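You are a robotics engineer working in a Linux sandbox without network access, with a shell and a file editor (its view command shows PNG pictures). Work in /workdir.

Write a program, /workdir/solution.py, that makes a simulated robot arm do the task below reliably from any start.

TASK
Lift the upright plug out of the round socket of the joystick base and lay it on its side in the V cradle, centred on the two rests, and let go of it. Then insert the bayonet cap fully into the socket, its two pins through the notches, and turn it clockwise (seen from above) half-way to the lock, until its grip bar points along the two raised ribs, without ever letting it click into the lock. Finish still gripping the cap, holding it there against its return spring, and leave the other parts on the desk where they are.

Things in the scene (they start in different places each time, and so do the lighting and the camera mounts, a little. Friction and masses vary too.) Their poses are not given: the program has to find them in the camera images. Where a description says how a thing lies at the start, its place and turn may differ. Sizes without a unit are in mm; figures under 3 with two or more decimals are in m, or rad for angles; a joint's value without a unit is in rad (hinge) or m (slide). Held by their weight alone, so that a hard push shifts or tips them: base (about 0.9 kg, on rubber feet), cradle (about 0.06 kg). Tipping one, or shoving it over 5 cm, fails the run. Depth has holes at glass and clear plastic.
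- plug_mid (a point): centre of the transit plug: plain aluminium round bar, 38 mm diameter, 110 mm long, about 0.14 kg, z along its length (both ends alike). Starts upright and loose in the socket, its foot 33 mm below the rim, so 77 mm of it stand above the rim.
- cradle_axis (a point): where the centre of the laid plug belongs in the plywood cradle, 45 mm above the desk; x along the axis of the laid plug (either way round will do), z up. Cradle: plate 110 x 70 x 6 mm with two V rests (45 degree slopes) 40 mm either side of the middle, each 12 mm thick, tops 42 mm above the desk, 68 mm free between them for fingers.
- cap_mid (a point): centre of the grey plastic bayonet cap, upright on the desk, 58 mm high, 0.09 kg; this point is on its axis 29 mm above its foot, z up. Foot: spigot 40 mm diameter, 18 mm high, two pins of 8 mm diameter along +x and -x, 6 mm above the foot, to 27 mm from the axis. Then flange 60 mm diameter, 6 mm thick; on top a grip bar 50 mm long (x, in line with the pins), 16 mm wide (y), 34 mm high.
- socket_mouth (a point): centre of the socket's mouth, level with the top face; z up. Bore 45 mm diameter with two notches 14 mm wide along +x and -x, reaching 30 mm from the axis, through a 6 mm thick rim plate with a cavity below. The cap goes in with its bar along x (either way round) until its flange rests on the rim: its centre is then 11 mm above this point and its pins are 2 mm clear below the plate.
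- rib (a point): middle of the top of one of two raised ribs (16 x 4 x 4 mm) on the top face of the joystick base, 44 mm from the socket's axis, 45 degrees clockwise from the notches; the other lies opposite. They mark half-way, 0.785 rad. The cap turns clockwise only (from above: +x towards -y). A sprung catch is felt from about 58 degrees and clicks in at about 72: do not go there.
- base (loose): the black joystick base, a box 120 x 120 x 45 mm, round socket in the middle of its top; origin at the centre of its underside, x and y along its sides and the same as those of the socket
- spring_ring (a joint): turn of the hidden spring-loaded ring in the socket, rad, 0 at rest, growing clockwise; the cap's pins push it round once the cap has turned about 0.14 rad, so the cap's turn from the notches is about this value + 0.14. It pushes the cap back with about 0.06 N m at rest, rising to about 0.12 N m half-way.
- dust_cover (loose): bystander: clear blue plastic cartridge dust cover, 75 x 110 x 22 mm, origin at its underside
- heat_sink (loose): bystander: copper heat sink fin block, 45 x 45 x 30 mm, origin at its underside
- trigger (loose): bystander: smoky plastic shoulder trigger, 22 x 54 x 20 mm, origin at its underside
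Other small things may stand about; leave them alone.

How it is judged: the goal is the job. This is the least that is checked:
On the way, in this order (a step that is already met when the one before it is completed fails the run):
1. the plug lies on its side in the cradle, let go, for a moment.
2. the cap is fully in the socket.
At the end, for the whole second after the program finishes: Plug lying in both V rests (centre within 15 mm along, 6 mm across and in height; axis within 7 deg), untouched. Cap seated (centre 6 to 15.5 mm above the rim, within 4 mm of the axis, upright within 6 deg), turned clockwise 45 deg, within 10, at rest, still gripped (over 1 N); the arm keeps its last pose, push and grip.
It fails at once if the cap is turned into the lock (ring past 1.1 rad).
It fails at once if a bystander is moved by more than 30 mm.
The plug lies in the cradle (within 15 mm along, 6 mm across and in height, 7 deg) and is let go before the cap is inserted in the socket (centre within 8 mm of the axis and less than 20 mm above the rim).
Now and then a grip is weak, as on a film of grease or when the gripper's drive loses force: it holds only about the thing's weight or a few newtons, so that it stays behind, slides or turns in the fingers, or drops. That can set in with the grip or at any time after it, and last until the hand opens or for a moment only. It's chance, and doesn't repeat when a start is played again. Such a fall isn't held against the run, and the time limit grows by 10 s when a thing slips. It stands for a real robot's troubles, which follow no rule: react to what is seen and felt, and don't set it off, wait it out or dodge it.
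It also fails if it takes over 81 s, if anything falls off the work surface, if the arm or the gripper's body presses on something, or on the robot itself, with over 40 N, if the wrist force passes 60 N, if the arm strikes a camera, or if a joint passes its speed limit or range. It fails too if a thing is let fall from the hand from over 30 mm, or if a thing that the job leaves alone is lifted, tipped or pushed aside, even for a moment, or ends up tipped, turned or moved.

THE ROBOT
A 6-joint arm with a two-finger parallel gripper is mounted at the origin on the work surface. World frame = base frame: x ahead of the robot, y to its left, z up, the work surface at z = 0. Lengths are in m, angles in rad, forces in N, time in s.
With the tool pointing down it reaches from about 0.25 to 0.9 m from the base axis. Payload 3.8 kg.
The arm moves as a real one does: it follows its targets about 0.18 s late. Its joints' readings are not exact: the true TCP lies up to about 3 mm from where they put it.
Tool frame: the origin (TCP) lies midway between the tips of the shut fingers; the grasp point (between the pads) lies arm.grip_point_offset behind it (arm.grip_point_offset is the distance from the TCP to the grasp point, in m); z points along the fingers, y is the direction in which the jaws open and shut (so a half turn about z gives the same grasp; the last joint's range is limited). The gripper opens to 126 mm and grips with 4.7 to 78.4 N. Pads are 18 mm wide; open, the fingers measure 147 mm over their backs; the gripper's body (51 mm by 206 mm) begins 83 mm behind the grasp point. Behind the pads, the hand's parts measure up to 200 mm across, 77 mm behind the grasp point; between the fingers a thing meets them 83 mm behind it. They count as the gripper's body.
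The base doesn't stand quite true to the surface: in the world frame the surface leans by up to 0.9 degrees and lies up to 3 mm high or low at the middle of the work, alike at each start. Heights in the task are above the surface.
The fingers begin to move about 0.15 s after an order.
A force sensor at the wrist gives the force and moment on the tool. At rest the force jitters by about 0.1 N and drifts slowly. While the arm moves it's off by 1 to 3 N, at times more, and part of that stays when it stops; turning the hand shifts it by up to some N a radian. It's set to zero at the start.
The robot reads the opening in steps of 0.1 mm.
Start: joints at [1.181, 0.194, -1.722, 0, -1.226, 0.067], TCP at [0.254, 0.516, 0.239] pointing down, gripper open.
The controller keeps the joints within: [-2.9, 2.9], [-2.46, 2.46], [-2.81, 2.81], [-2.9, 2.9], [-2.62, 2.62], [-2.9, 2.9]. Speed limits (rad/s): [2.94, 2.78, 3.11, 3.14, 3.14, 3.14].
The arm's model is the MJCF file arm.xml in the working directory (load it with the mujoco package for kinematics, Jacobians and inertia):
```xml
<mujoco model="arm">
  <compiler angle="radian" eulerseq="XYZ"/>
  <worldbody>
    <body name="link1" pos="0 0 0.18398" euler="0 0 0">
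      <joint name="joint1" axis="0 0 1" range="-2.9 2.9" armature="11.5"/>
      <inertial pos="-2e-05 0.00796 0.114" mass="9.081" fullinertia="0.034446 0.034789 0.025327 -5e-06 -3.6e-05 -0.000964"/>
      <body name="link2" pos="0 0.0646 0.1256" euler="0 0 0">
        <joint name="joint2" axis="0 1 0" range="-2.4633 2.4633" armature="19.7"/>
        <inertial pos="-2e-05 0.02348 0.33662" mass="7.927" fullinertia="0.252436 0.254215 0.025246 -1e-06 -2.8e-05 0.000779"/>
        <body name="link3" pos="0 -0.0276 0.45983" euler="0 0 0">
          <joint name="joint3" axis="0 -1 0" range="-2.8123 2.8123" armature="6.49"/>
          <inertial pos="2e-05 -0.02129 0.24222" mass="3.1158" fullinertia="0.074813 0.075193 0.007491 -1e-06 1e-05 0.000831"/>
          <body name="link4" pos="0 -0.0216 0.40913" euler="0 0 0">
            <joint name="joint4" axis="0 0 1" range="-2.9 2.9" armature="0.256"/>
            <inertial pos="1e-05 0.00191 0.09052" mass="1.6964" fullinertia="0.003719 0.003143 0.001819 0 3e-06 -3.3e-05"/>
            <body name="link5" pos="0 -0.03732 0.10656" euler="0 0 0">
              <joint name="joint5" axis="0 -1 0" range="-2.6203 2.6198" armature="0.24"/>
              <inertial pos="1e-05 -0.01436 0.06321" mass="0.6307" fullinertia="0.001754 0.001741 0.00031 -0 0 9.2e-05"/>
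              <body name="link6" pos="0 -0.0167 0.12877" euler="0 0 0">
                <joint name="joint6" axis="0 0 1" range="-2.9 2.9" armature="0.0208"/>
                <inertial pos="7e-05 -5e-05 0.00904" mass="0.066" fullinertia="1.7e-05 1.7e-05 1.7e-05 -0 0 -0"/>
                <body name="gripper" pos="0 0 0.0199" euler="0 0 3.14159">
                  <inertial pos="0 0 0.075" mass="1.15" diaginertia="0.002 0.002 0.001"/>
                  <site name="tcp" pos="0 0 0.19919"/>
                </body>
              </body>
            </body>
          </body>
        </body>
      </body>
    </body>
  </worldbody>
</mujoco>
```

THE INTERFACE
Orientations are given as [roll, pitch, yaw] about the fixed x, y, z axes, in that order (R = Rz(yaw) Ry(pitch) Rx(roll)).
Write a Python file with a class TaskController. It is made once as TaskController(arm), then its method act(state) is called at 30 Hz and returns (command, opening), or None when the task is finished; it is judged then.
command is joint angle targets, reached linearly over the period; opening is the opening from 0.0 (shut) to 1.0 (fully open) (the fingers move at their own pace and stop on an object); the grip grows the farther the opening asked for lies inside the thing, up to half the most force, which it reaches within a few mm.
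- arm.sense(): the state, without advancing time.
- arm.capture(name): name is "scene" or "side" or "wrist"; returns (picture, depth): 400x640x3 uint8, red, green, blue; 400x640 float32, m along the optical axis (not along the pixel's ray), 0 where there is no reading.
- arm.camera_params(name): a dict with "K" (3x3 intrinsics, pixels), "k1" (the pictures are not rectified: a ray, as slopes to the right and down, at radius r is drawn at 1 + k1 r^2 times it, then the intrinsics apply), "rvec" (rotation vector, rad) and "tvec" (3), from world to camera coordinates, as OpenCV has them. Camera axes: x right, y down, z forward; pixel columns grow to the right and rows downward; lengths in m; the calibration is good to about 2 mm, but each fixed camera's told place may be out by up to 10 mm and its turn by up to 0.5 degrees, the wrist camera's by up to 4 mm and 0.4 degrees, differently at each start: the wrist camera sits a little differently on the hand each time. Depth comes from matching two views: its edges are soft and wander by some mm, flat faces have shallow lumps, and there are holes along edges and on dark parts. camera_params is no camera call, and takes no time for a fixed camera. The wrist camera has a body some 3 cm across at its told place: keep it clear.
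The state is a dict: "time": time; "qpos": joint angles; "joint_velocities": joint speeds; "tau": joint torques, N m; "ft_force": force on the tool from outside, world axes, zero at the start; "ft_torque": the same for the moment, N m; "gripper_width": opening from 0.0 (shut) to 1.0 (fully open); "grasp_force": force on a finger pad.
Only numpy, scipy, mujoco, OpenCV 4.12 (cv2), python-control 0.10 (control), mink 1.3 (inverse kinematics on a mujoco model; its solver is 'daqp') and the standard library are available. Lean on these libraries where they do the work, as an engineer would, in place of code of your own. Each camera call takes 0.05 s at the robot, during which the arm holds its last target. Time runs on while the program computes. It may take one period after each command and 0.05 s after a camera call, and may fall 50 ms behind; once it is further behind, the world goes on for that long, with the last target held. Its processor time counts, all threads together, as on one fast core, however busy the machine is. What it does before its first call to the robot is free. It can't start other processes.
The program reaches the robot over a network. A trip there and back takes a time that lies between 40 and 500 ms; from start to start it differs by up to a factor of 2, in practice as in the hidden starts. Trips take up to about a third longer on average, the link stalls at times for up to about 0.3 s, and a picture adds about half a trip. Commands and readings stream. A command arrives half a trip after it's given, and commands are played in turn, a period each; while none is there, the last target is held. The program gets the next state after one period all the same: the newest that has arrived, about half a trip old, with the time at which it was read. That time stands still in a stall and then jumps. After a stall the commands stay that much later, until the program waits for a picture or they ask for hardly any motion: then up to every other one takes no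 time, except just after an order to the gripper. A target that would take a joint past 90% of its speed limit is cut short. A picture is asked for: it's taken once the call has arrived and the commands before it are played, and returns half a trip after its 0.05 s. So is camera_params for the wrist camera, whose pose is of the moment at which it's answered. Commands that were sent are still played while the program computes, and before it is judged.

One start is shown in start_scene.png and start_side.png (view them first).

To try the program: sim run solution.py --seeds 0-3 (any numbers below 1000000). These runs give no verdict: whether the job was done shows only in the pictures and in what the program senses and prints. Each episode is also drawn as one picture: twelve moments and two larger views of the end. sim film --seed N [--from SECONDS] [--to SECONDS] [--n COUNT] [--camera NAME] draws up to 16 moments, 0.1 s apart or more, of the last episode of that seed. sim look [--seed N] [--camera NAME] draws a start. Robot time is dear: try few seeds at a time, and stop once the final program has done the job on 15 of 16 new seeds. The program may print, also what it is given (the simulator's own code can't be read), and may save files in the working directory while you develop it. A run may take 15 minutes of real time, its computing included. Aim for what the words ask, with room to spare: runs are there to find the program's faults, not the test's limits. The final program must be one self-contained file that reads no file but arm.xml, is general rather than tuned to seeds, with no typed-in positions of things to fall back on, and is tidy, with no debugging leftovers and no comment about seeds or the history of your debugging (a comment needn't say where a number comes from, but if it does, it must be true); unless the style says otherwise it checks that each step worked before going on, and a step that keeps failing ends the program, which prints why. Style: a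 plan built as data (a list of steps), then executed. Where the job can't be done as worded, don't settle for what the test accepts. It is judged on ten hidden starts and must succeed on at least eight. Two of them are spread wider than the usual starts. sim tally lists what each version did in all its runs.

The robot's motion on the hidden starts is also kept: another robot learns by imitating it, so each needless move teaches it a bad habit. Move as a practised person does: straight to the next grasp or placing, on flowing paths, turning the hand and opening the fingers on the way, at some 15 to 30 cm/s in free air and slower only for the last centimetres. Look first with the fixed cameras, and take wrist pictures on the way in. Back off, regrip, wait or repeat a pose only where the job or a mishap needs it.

View /workdir/start_scene.png

View /workdir/start_side.png

```bash
cd /workdir; ls -la; cat arm.xml | head -5; sim --help; sim run --help; sim look --help; sim film --help; nproc; python -V
```

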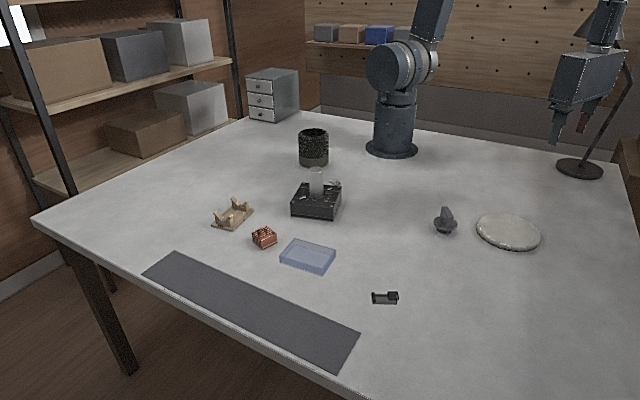

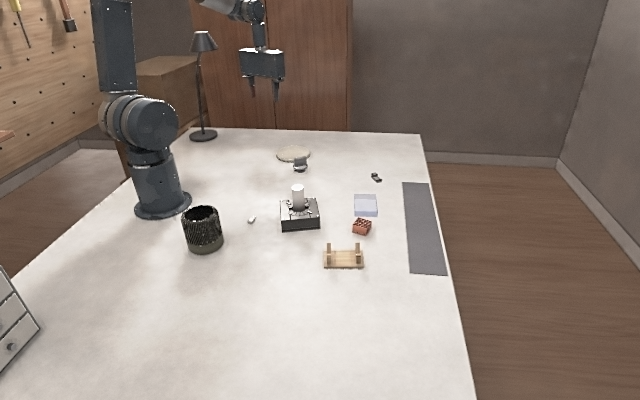

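```text
total 684
drwxr-xr-x  3 agent agent   4096 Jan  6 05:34 .
drwxr-xr-x 23 root  root    4096 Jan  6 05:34 ..
-rw-r--r--  1 agent agent   2088 Jan  1  1970 arm.xml
drwxr-xr-x  2 agent agent   4096 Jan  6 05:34 pics
-rw-r--r--  1 agent agent 372108 Jan  1  1970 start_scene.png
-rw-r--r--  1 agent agent 310734 Jan  1  1970 start_side.png
<mujoco model="arm">
  <compiler angle="radian" eulerseq="XYZ"/>
  <worldbody>
    <body name="link1" pos="0 0 0.18398" euler="0 0 0">
      <joint name="joint1" axis="0 0 1" range="-2.9 2.9" armature="11.5"/>
usage: sim [-h] {run,look,film,tally} ...

positional arguments:
  {run,look,film,tally}

options:
  -h, --help            show this help message and exit
usage: sim run [-h] [--seeds SEEDS] [--film] program

positional arguments:
  program

options:
  -h, --help     show this help message and exit
  --seeds SEEDS
  --film
usage: sim look [-h] [--seed SEED] [--camera CAMERA]

options:
  -h, --help       show this help message and exit
  --seed SEED
  --camera CAMERA
usage: sim film [-h] [--seed SEED] [--from START] [--to STOP] [--n N]
                [--camera CAMERA]

options:
  -h, --help       show this help message and exit
  --seed SEED
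  --from START
  --to STOP
  --n N
  --camera CAMERA
4
Python 3.13.15
```

```bash
cd /workdir; ls pics; for s in 1 2 3 4 5 6; do sim look --seed $s; done; sim look --seed 1 --camera wrist; ls pics; sim tally
```

```text
picture: /workdir/pics/look_1.png
picture: /workdir/pics/look_2.png
picture: /workdir/pics/look_3.png
picture: /workdir/pics/look_4.png
picture: /workdir/pics/look_5.png
picture: /workdir/pics/look_6.png
picture: /workdir/pics/look_7.png
look_1.png
look_2.png
look_3.png
look_4.png
look_5.png
look_6.png
look_7.png
no runs yet
```

```bash
cd /workdir; python -c "
import cv2,numpy as np
im=[cv2.imread(f'pics/look_{i}.png') for i in range(1,8)]
print([i.shape for i in im])
cv2.imwrite('m.png',np.vstack([np.hstack(im[0:2]),np.hstack(im[2:4]),np.hstack(im[4:6])]))"
```

View /workdir/m.png

View /workdir/pics/look_7.png

```text
[(400, 640, 3), (400, 640, 3), (400, 640, 3), (400, 640, 3), (400, 640, 3), (400, 640, 3), (400, 640, 3)]
```

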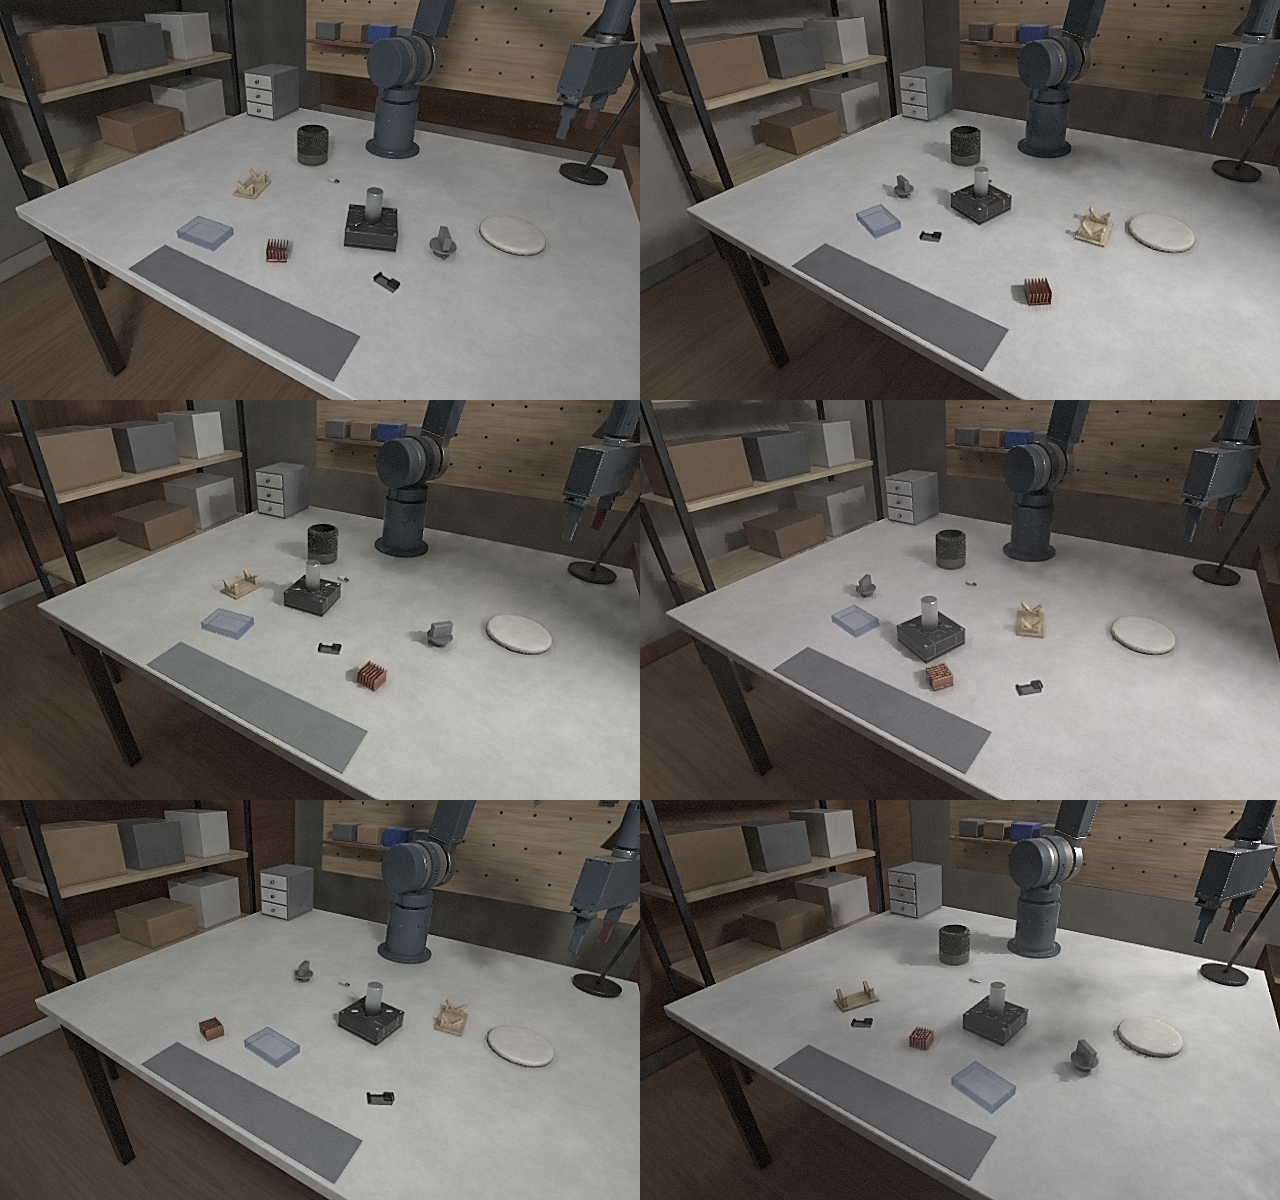

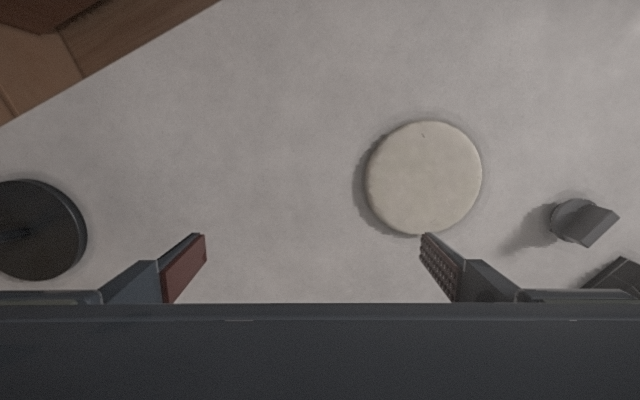

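```bash
cd /workdir; mkdir -p data; cat > grab.py <<'E'
import numpy as np, pickle, time, os, glob
class TaskController:
    def __init__(s, arm):
        s.arm=arm
        d={}
        print([a for a in dir(arm) if not a.startswith('_')], arm.grip_point_offset)
        for c in ['scene','side','wrist']:
            t=arm.sense()['time']
            d[c]=arm.capture(c)+(arm.camera_params(c),)
            print(c,t,arm.sense()['time'])
        d['state']=arm.sense()
        n=len(glob.glob('/workdir/data/g*.pkl'))
        pickle.dump(d,open(f'/workdir/data/g{n}_{os.getpid()}.pkl','wb'))
        print(n,os.getpid(),d['state'],[d[c][2] for c in ['scene','side','wrist']])
    def act(s,st): return None
E
sim run grab.py --seeds 0-1; ls data pics
```

```text
seed 0: ran (2.02 s)
  peaks (forces smoothed over 0.04 s; joint_speed as a share of its limit): {'wrist_N': 0.02, 'joint_speed': 0.0}
  printed:
    ['IKError', 'camera_params', 'capture', 'grip_point_offset', 'sense'] 0.0115
    scene 0.0 0.15
    side 0.15 0.3833
    wrist 0.3833 0.6833
    1 1286 {'time': 0.6833, 'qpos': array([ 1.18119749e+00,  1.94207916e-01, -1.72381403e+00,  6.36289229e-05,
           -1.22572790e+00,  6.71857686e-02]), 'joint_velocities': array([ 0.00093382,  0.00124028,  0.00077703,  0.0021182 ,  0.0019056 ,
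           -0.00028896]), 'tau': array([-8.64462437e-02, -5.89789066e+01,  2.35123883e+01, -8.63703759e-01,
            5.82538429e-03, -5.96046356e-03]), 'ft_force': array([-0.04711722, -0.1461071 ,  0.14367442]), 'ft_torque': array([-0.00201481,  0.00397317, -0.00290212]), 'grasp_force': 0.0, 'gripper_width': 0.999912809131262} [{'K': array([[369.47560953,   0.        , 310.19387078],
           [  0.        , 369.47560953, 198.23166261],
           [  0.        ,   0.        ,   1.        ]]), 'k1': -0.04423243842354013, 'rvec': array([ 1.1413168 ,  2.10028095, -1.17514314]), 'tvec': array([ 0.32558434, -0.18509523,  1.38684748])}, {'K': array([[364.4602236 ,   0.        , 320.38487616],
           [  0.        , 364.4602236 , 198.38276738],
           [  0.        ,   0.        ,   1.        ]]), 'k1': -0.05858204275797227, 'rvec': array([ 2.10573757,  0.17504472, -0.0975369 ]), 'tvec': array([-0.56545046, -0.01026907,  1.28607127])}, {'K': array([[320.60444836,   0.        , 316.95914872],
           [  0.        , 320.60444836, 199.29495947],
           [  0.        ,   0.        ,   1.        ]]), 'k1': 0.012698824840697474, 'rvec': array([-2.82857658,  0.65881355,  0.08015008]), 'tvec': array([3.72206594e-05, 5.25863502e-01, 5.58661036e-01])}]
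seed 1: ran (2.28 s)
  peaks (forces smoothed over 0.04 s; joint_speed as a share of its limit): {'wrist_N': 0.02, 'joint_speed': 0.0}
  printed:
    ['IKError', 'camera_params', 'capture', 'grip_point_offset', 'sense'] 0.0115
    scene 0.0 0.2
    side 0.2 0.475
    wrist 0.475 0.9
    0 1287 {'time': 0.9, 'qpos': array([ 1.18120263e+00,  1.94227360e-01, -1.72383303e+00,  8.44429181e-05,
           -1.22568761e+00,  6.71853017e-02]), 'joint_velocities': array([ 0.00087889, -0.00360057, -0.00068649,  0.00017857, -0.00011747,
           -0.0010664 ]), 'tau': array([-9.26217020e-02, -5.89784569e+01,  2.35200580e+01, -8.78820100e-01,
            7.23155789e-04, -1.91334844e-03]), 'ft_force': array([ 0.00718066, -0.04716392, -0.01788284]), 'ft_torque': array([0.00192559, 0.00106037, 0.00339707]), 'grasp_force': 0.0, 'gripper_width': 0.999912809131262} [{'K': array([[369.47560953,   0.        , 310.19387078],
           [  0.        , 369.47560953, 198.23166261],
           [  0.        ,   0.        ,   1.        ]]), 'k1': -0.04423243842354013, 'rvec': array([ 1.16380336,  2.05955874, -1.18014789]), 'tvec': array([ 0.30672701, -0.19746967,  1.37086926])}, {'K': array([[364.4602236 ,   0.        , 320.38487616],
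           [  0.        , 364.4602236 , 198.38276738],
           [  0.        ,   0.        ,   1.        ]]), 'k1': -0.05858204275797227, 'rvec': array([ 2.12565781,  0.13632592, -0.11817312]), 'tvec': array([-0.56801526,  0.01003836,  1.28153388])}, {'K': array([[320.60444836,   0.        , 316.95914872],
           [  0.        , 320.60444836, 199.29495947],
           [  0.        ,   0.        ,   1.        ]]), 'k1': 0.012698824840697474, 'rvec': array([-2.82857663,  0.6588135 ,  0.08014998]), 'tvec': array([3.88604354e-05, 5.25863894e-01, 5.58660222e-01])}]
2 run
data:
g0_1287.pkl
g1_1286.pkl

pics:
look_1.png
look_2.png
look_3.png
look_4.png
look_5.png
look_6.png
look_7.png
```

```bash
cd /workdir; cat > grab.py <<'E'
import numpy as np, pickle, time, os, glob
class TaskController:
    def __init__(s, arm):
        d={}
        for c in ['scene','side']:
            d[c]=arm.capture(c)+(arm.camera_params(c),)
        pickle.dump(d,open(f'/workdir/data/g_{os.getpid()}.pkl','wb'))
        print(os.getpid(),arm.sense()['time'])
    def act(s,st): return None
E
sim run grab.py --seeds 2-13 | grep -v peaks | tr '\n' ' '; cat > ex.py <<'E'
import pickle,glob,numpy as np,cv2,mujoco
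d=pickle.load(open('data/g0_1287.pkl','rb'))
m=mujoco.MjModel.from_xml_path('arm.xml');D=mujoco.MjData(m)
D.qpos[:]=d['state']['qpos'];mujoco.mj_forward(m,D)
Rt=D.site_xmat[0].reshape(3,3);pt=D.site_xpos[0]
print(Rt,pt)
for c in ['scene','side','wrist']:
    p=d[c][2];R=cv2.Rodrigues(p['rvec'])[0];C=-R.T@p['tvec'];print(c,C,R[2])
print(Rt.T@(C-pt),Rt.T@R.T)
def cloud(dep,p):
    K=p['K'];v,u=np.mgrid[:400,:640];x=(u-K[0,2])/K[0,0];y=(v-K[1,2])/K[1,1]
    a,b=x,y
    for i in range(6):
        f=1+p['k1']*(a*a+b*b);a,b=x/f,y/f
    R=cv2.Rodrigues(p['rvec'])[0]
    return (np.dstack([a*dep,b*dep,dep])-p['tvec'])@R
o=[]
for c in ['scene','side','wrist']:
    P=cloud(d[c][1],d[c][2]);h=cv2.applyColorMap(np.clip((P[...,2]+.02)/.14*255,0,255).astype('u1'),cv2.COLORMAP_TURBO);h[d[c][1]==0]=0
    o.append(np.hstack([d[c][0][...,::-1],h]))
cv2.imwrite('m.png',np.vstack(o))
E
python ex.py
```

View /workdir/m.png

```text
seed 2: ran (1.74 s)   printed:     1565 0.3833 seed 3: ran (1.72 s)   printed:     1566 0.3667 seed 4: ran (1.67 s)   printed:     1568 0.325 seed 5: ran (1.69 s)   printed:     1569 0.35 seed 6: ran (1.67 s)   printed:     1902 0.325 seed 7: ran (1.81 s)   printed:     1903 0.4417 seed 8: ran (1.75 s)   printed:     1908 0.4 seed 9: ran (1.82 s)   printed:     1909 0.4333 seed 10: ran (1.72 s)   printed:     2238 0.375 seed 11: ran (1.67 s)   printed:     2241 0.3333 seed 12: ran (1.78 s)   printed:     2244 0.4167 seed 13: ran (1.84 s)   printed:     2247 0.475 12 run [[ 4.41081994e-01  8.97466366e-01 -8.92135561e-04]
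 [ 8.97464221e-01 -4.41082891e-01 -1.96364726e-03]
 [-2.15581311e-03  6.54697047e-05 -9.99997674e-01]] [0.25329762 0.51531735 0.23739742]
scene [1.25910045 0.39602963 0.51979308] [-0.74125437 -0.44306709 -0.50421574]
side [ 0.7390124  -0.98587389  0.66856902] [-0.13869006  0.83746398 -0.52860112]
wrist [0.28476253 0.57833643 0.41601846] [-0.10603187 -0.21548593 -0.97073326]
[ 0.0700509   0.00045375 -0.17877244] [[-8.51006712e-04 -9.71248376e-01 -2.38066939e-01]
 [ 9.99999638e-01 -8.32951536e-04 -1.76435992e-04]
 [-2.69350518e-05 -2.38067003e-01  9.71248733e-01]]
```

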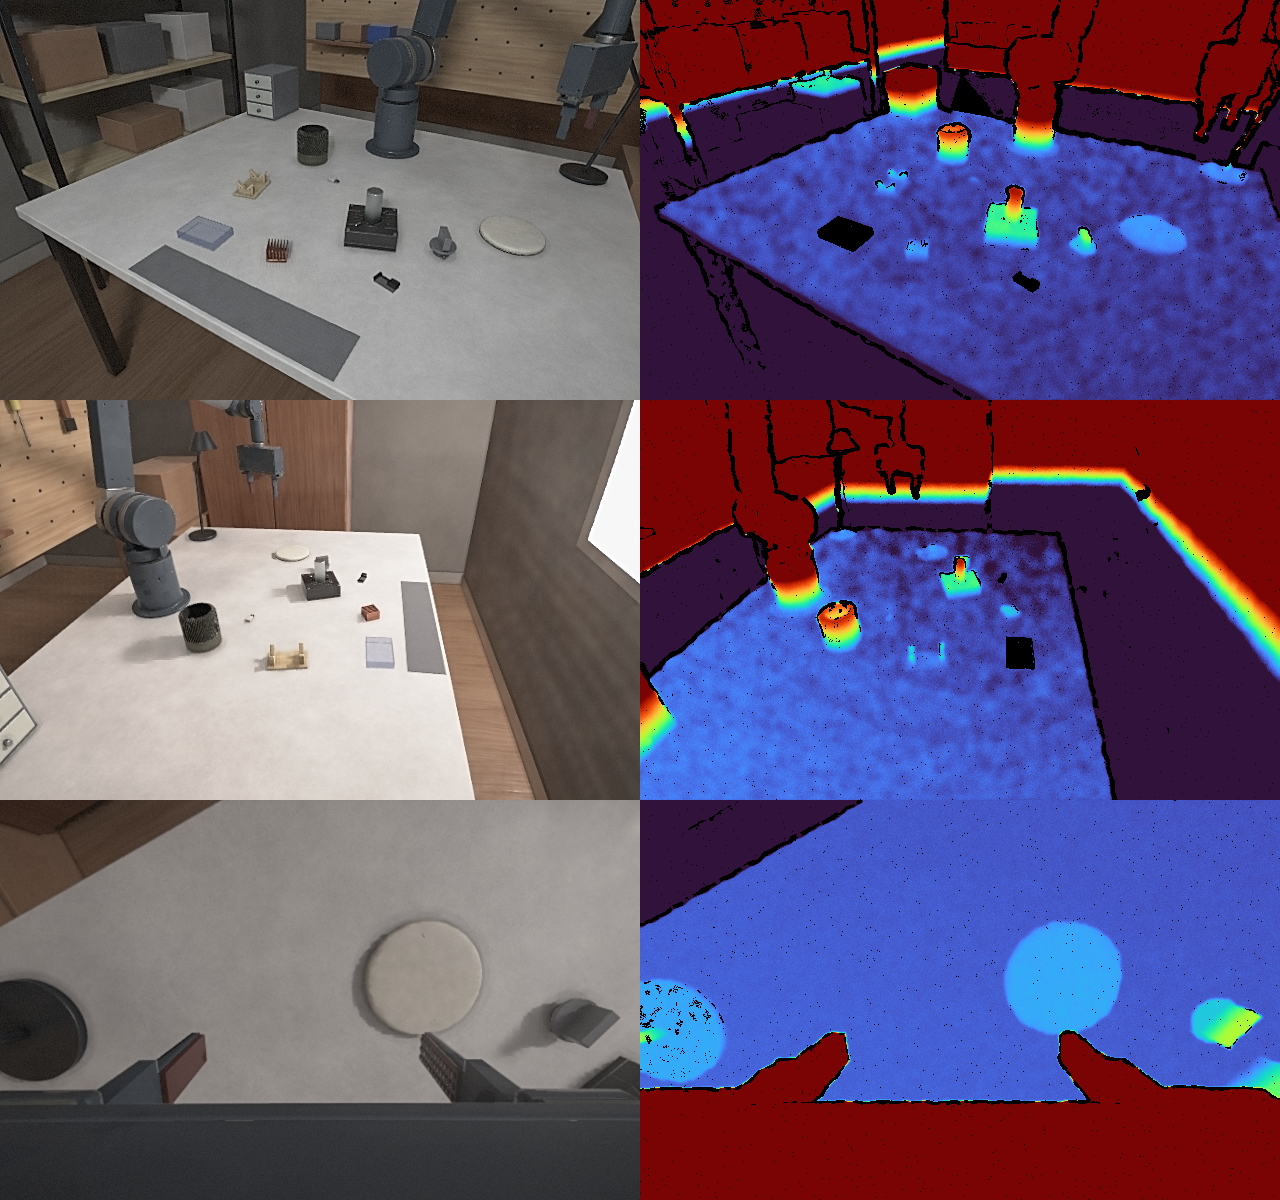

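```bash
cd /workdir; cat > util.py <<'E'
import pickle,glob,numpy as np,cv2
def cloud(dep,p):
    K=p['K'];v,u=np.mgrid[:400,:640];x=(u-K[0,2])/K[0,0];y=(v-K[1,2])/K[1,1]
    a,b=x,y
    for i in range(6):
        f=1+p['k1']*(a*a+b*b);a,b=x/f,y/f
    R=cv2.Rodrigues(p['rvec'])[0]
    return (np.dstack([a*dep,b*dep,dep])-p['tvec'])@R
def files():
    return ['data/g1_1286.pkl','data/g0_1287.pkl']+sorted(glob.glob('data/g_*.pkl'))
E
cat > ex.py <<'E'
from util import *
o=[]
for f in files()[:12]:
    d=pickle.load(open(f,'rb'))
    img=np.zeros((400,280,3),'u1');hh=img.copy()
    Ps=[];Cs=[]
    for c in ['scene','side']:
        P=cloud(d[c][1],d[c][2]);ok=(d[c][1]>0)&(abs(P[...,2])<.2)&(P[...,0]>.2)&(P[...,0]<.9)&(abs(P[...,1])<.5)
        P=P[ok];C=d[c][0][ok]
        k=abs(P[:,2])<.02
        for t in (.01,.006,.005):
            co=np.linalg.lstsq(np.c_[P[k,:2],np.ones(k.sum())],P[k,2],rcond=None)[0];h=P[:,2]-np.c_[P[:,:2],np.ones(len(P))]@co;k=abs(h)<t
        print(c,co.round(4),h[k].std().round(4),end=' ')
        P[:,2]=h;Ps.append(P);Cs.append(C)
    print()
    P=np.vstack(Ps);C=np.vstack(Cs);i=np.argsort(P[:,2]);P=P[i];C=C[i]
    r=((.5-P[:,1])/.0025).astype(int);cc=((P[:,0]-.2)/.0025).astype(int)
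    img[r,cc]=C[:,::-1];hh[r,cc]=cv2.applyColorMap(np.clip((P[:,2:]+.01)/.13*255,0,255).astype('u1'),cv2.COLORMAP_TURBO)[:,0]
    o.append(np.hstack([img,hh]))
cv2.imwrite('m.png',np.vstack([np.hstack(o[i:i+3]) for i in range(0,12,3)]))
E
python ex.py
```

View /workdir/m.png

```text
scene [-0.0081 -0.0019  0.0078] 0.0019 side [-0.0108 -0.0046  0.0055] 0.0021 
scene [-0.0008 -0.0039 -0.0097] 0.0018 side [-0.0074 -0.0095 -0.0055] 0.0021 
scene [-0.0006 -0.0004 -0.0106] 0.0019 side [ 0.0038 -0.0058 -0.0053] 0.0022 
scene [-0.0002 -0.0116 -0.0044] 0.0019 side [-0.0002 -0.0172 -0.0107] 0.0021 
scene [-0.0054 -0.0083  0.0058] 0.0019 side [-0.009  -0.0046  0.0004] 0.0022 
scene [-0.006  -0.012   0.0027] 0.0019 side [-0.0012 -0.0042  0.0039] 0.0021 
scene [ 0.0016 -0.0081 -0.0008] 0.0019 side [ 0.0025 -0.0106 -0.0073] 0.0022 
scene [-0.0067 -0.0061  0.0025] 0.0018 side [-0.0032 -0.0079 -0.0001] 0.0021 
scene [ 0.0027 -0.0146 -0.0083] 0.0019 side [-0.0067 -0.0128 -0.004 ] 0.0022 
scene [ 0.0009 -0.0019 -0.0063] 0.0019 side [-0.0055 -0.0026 -0.0002] 0.0021 
scene [ 0.0025 -0.0054 -0.0019] 0.0018 side [-0.007  -0.0027  0.0079] 0.0022 
scene [-0.0057 -0.0103  0.001 ] 0.0019 side [-0.002  -0.0066  0.0106] 0.0022
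```

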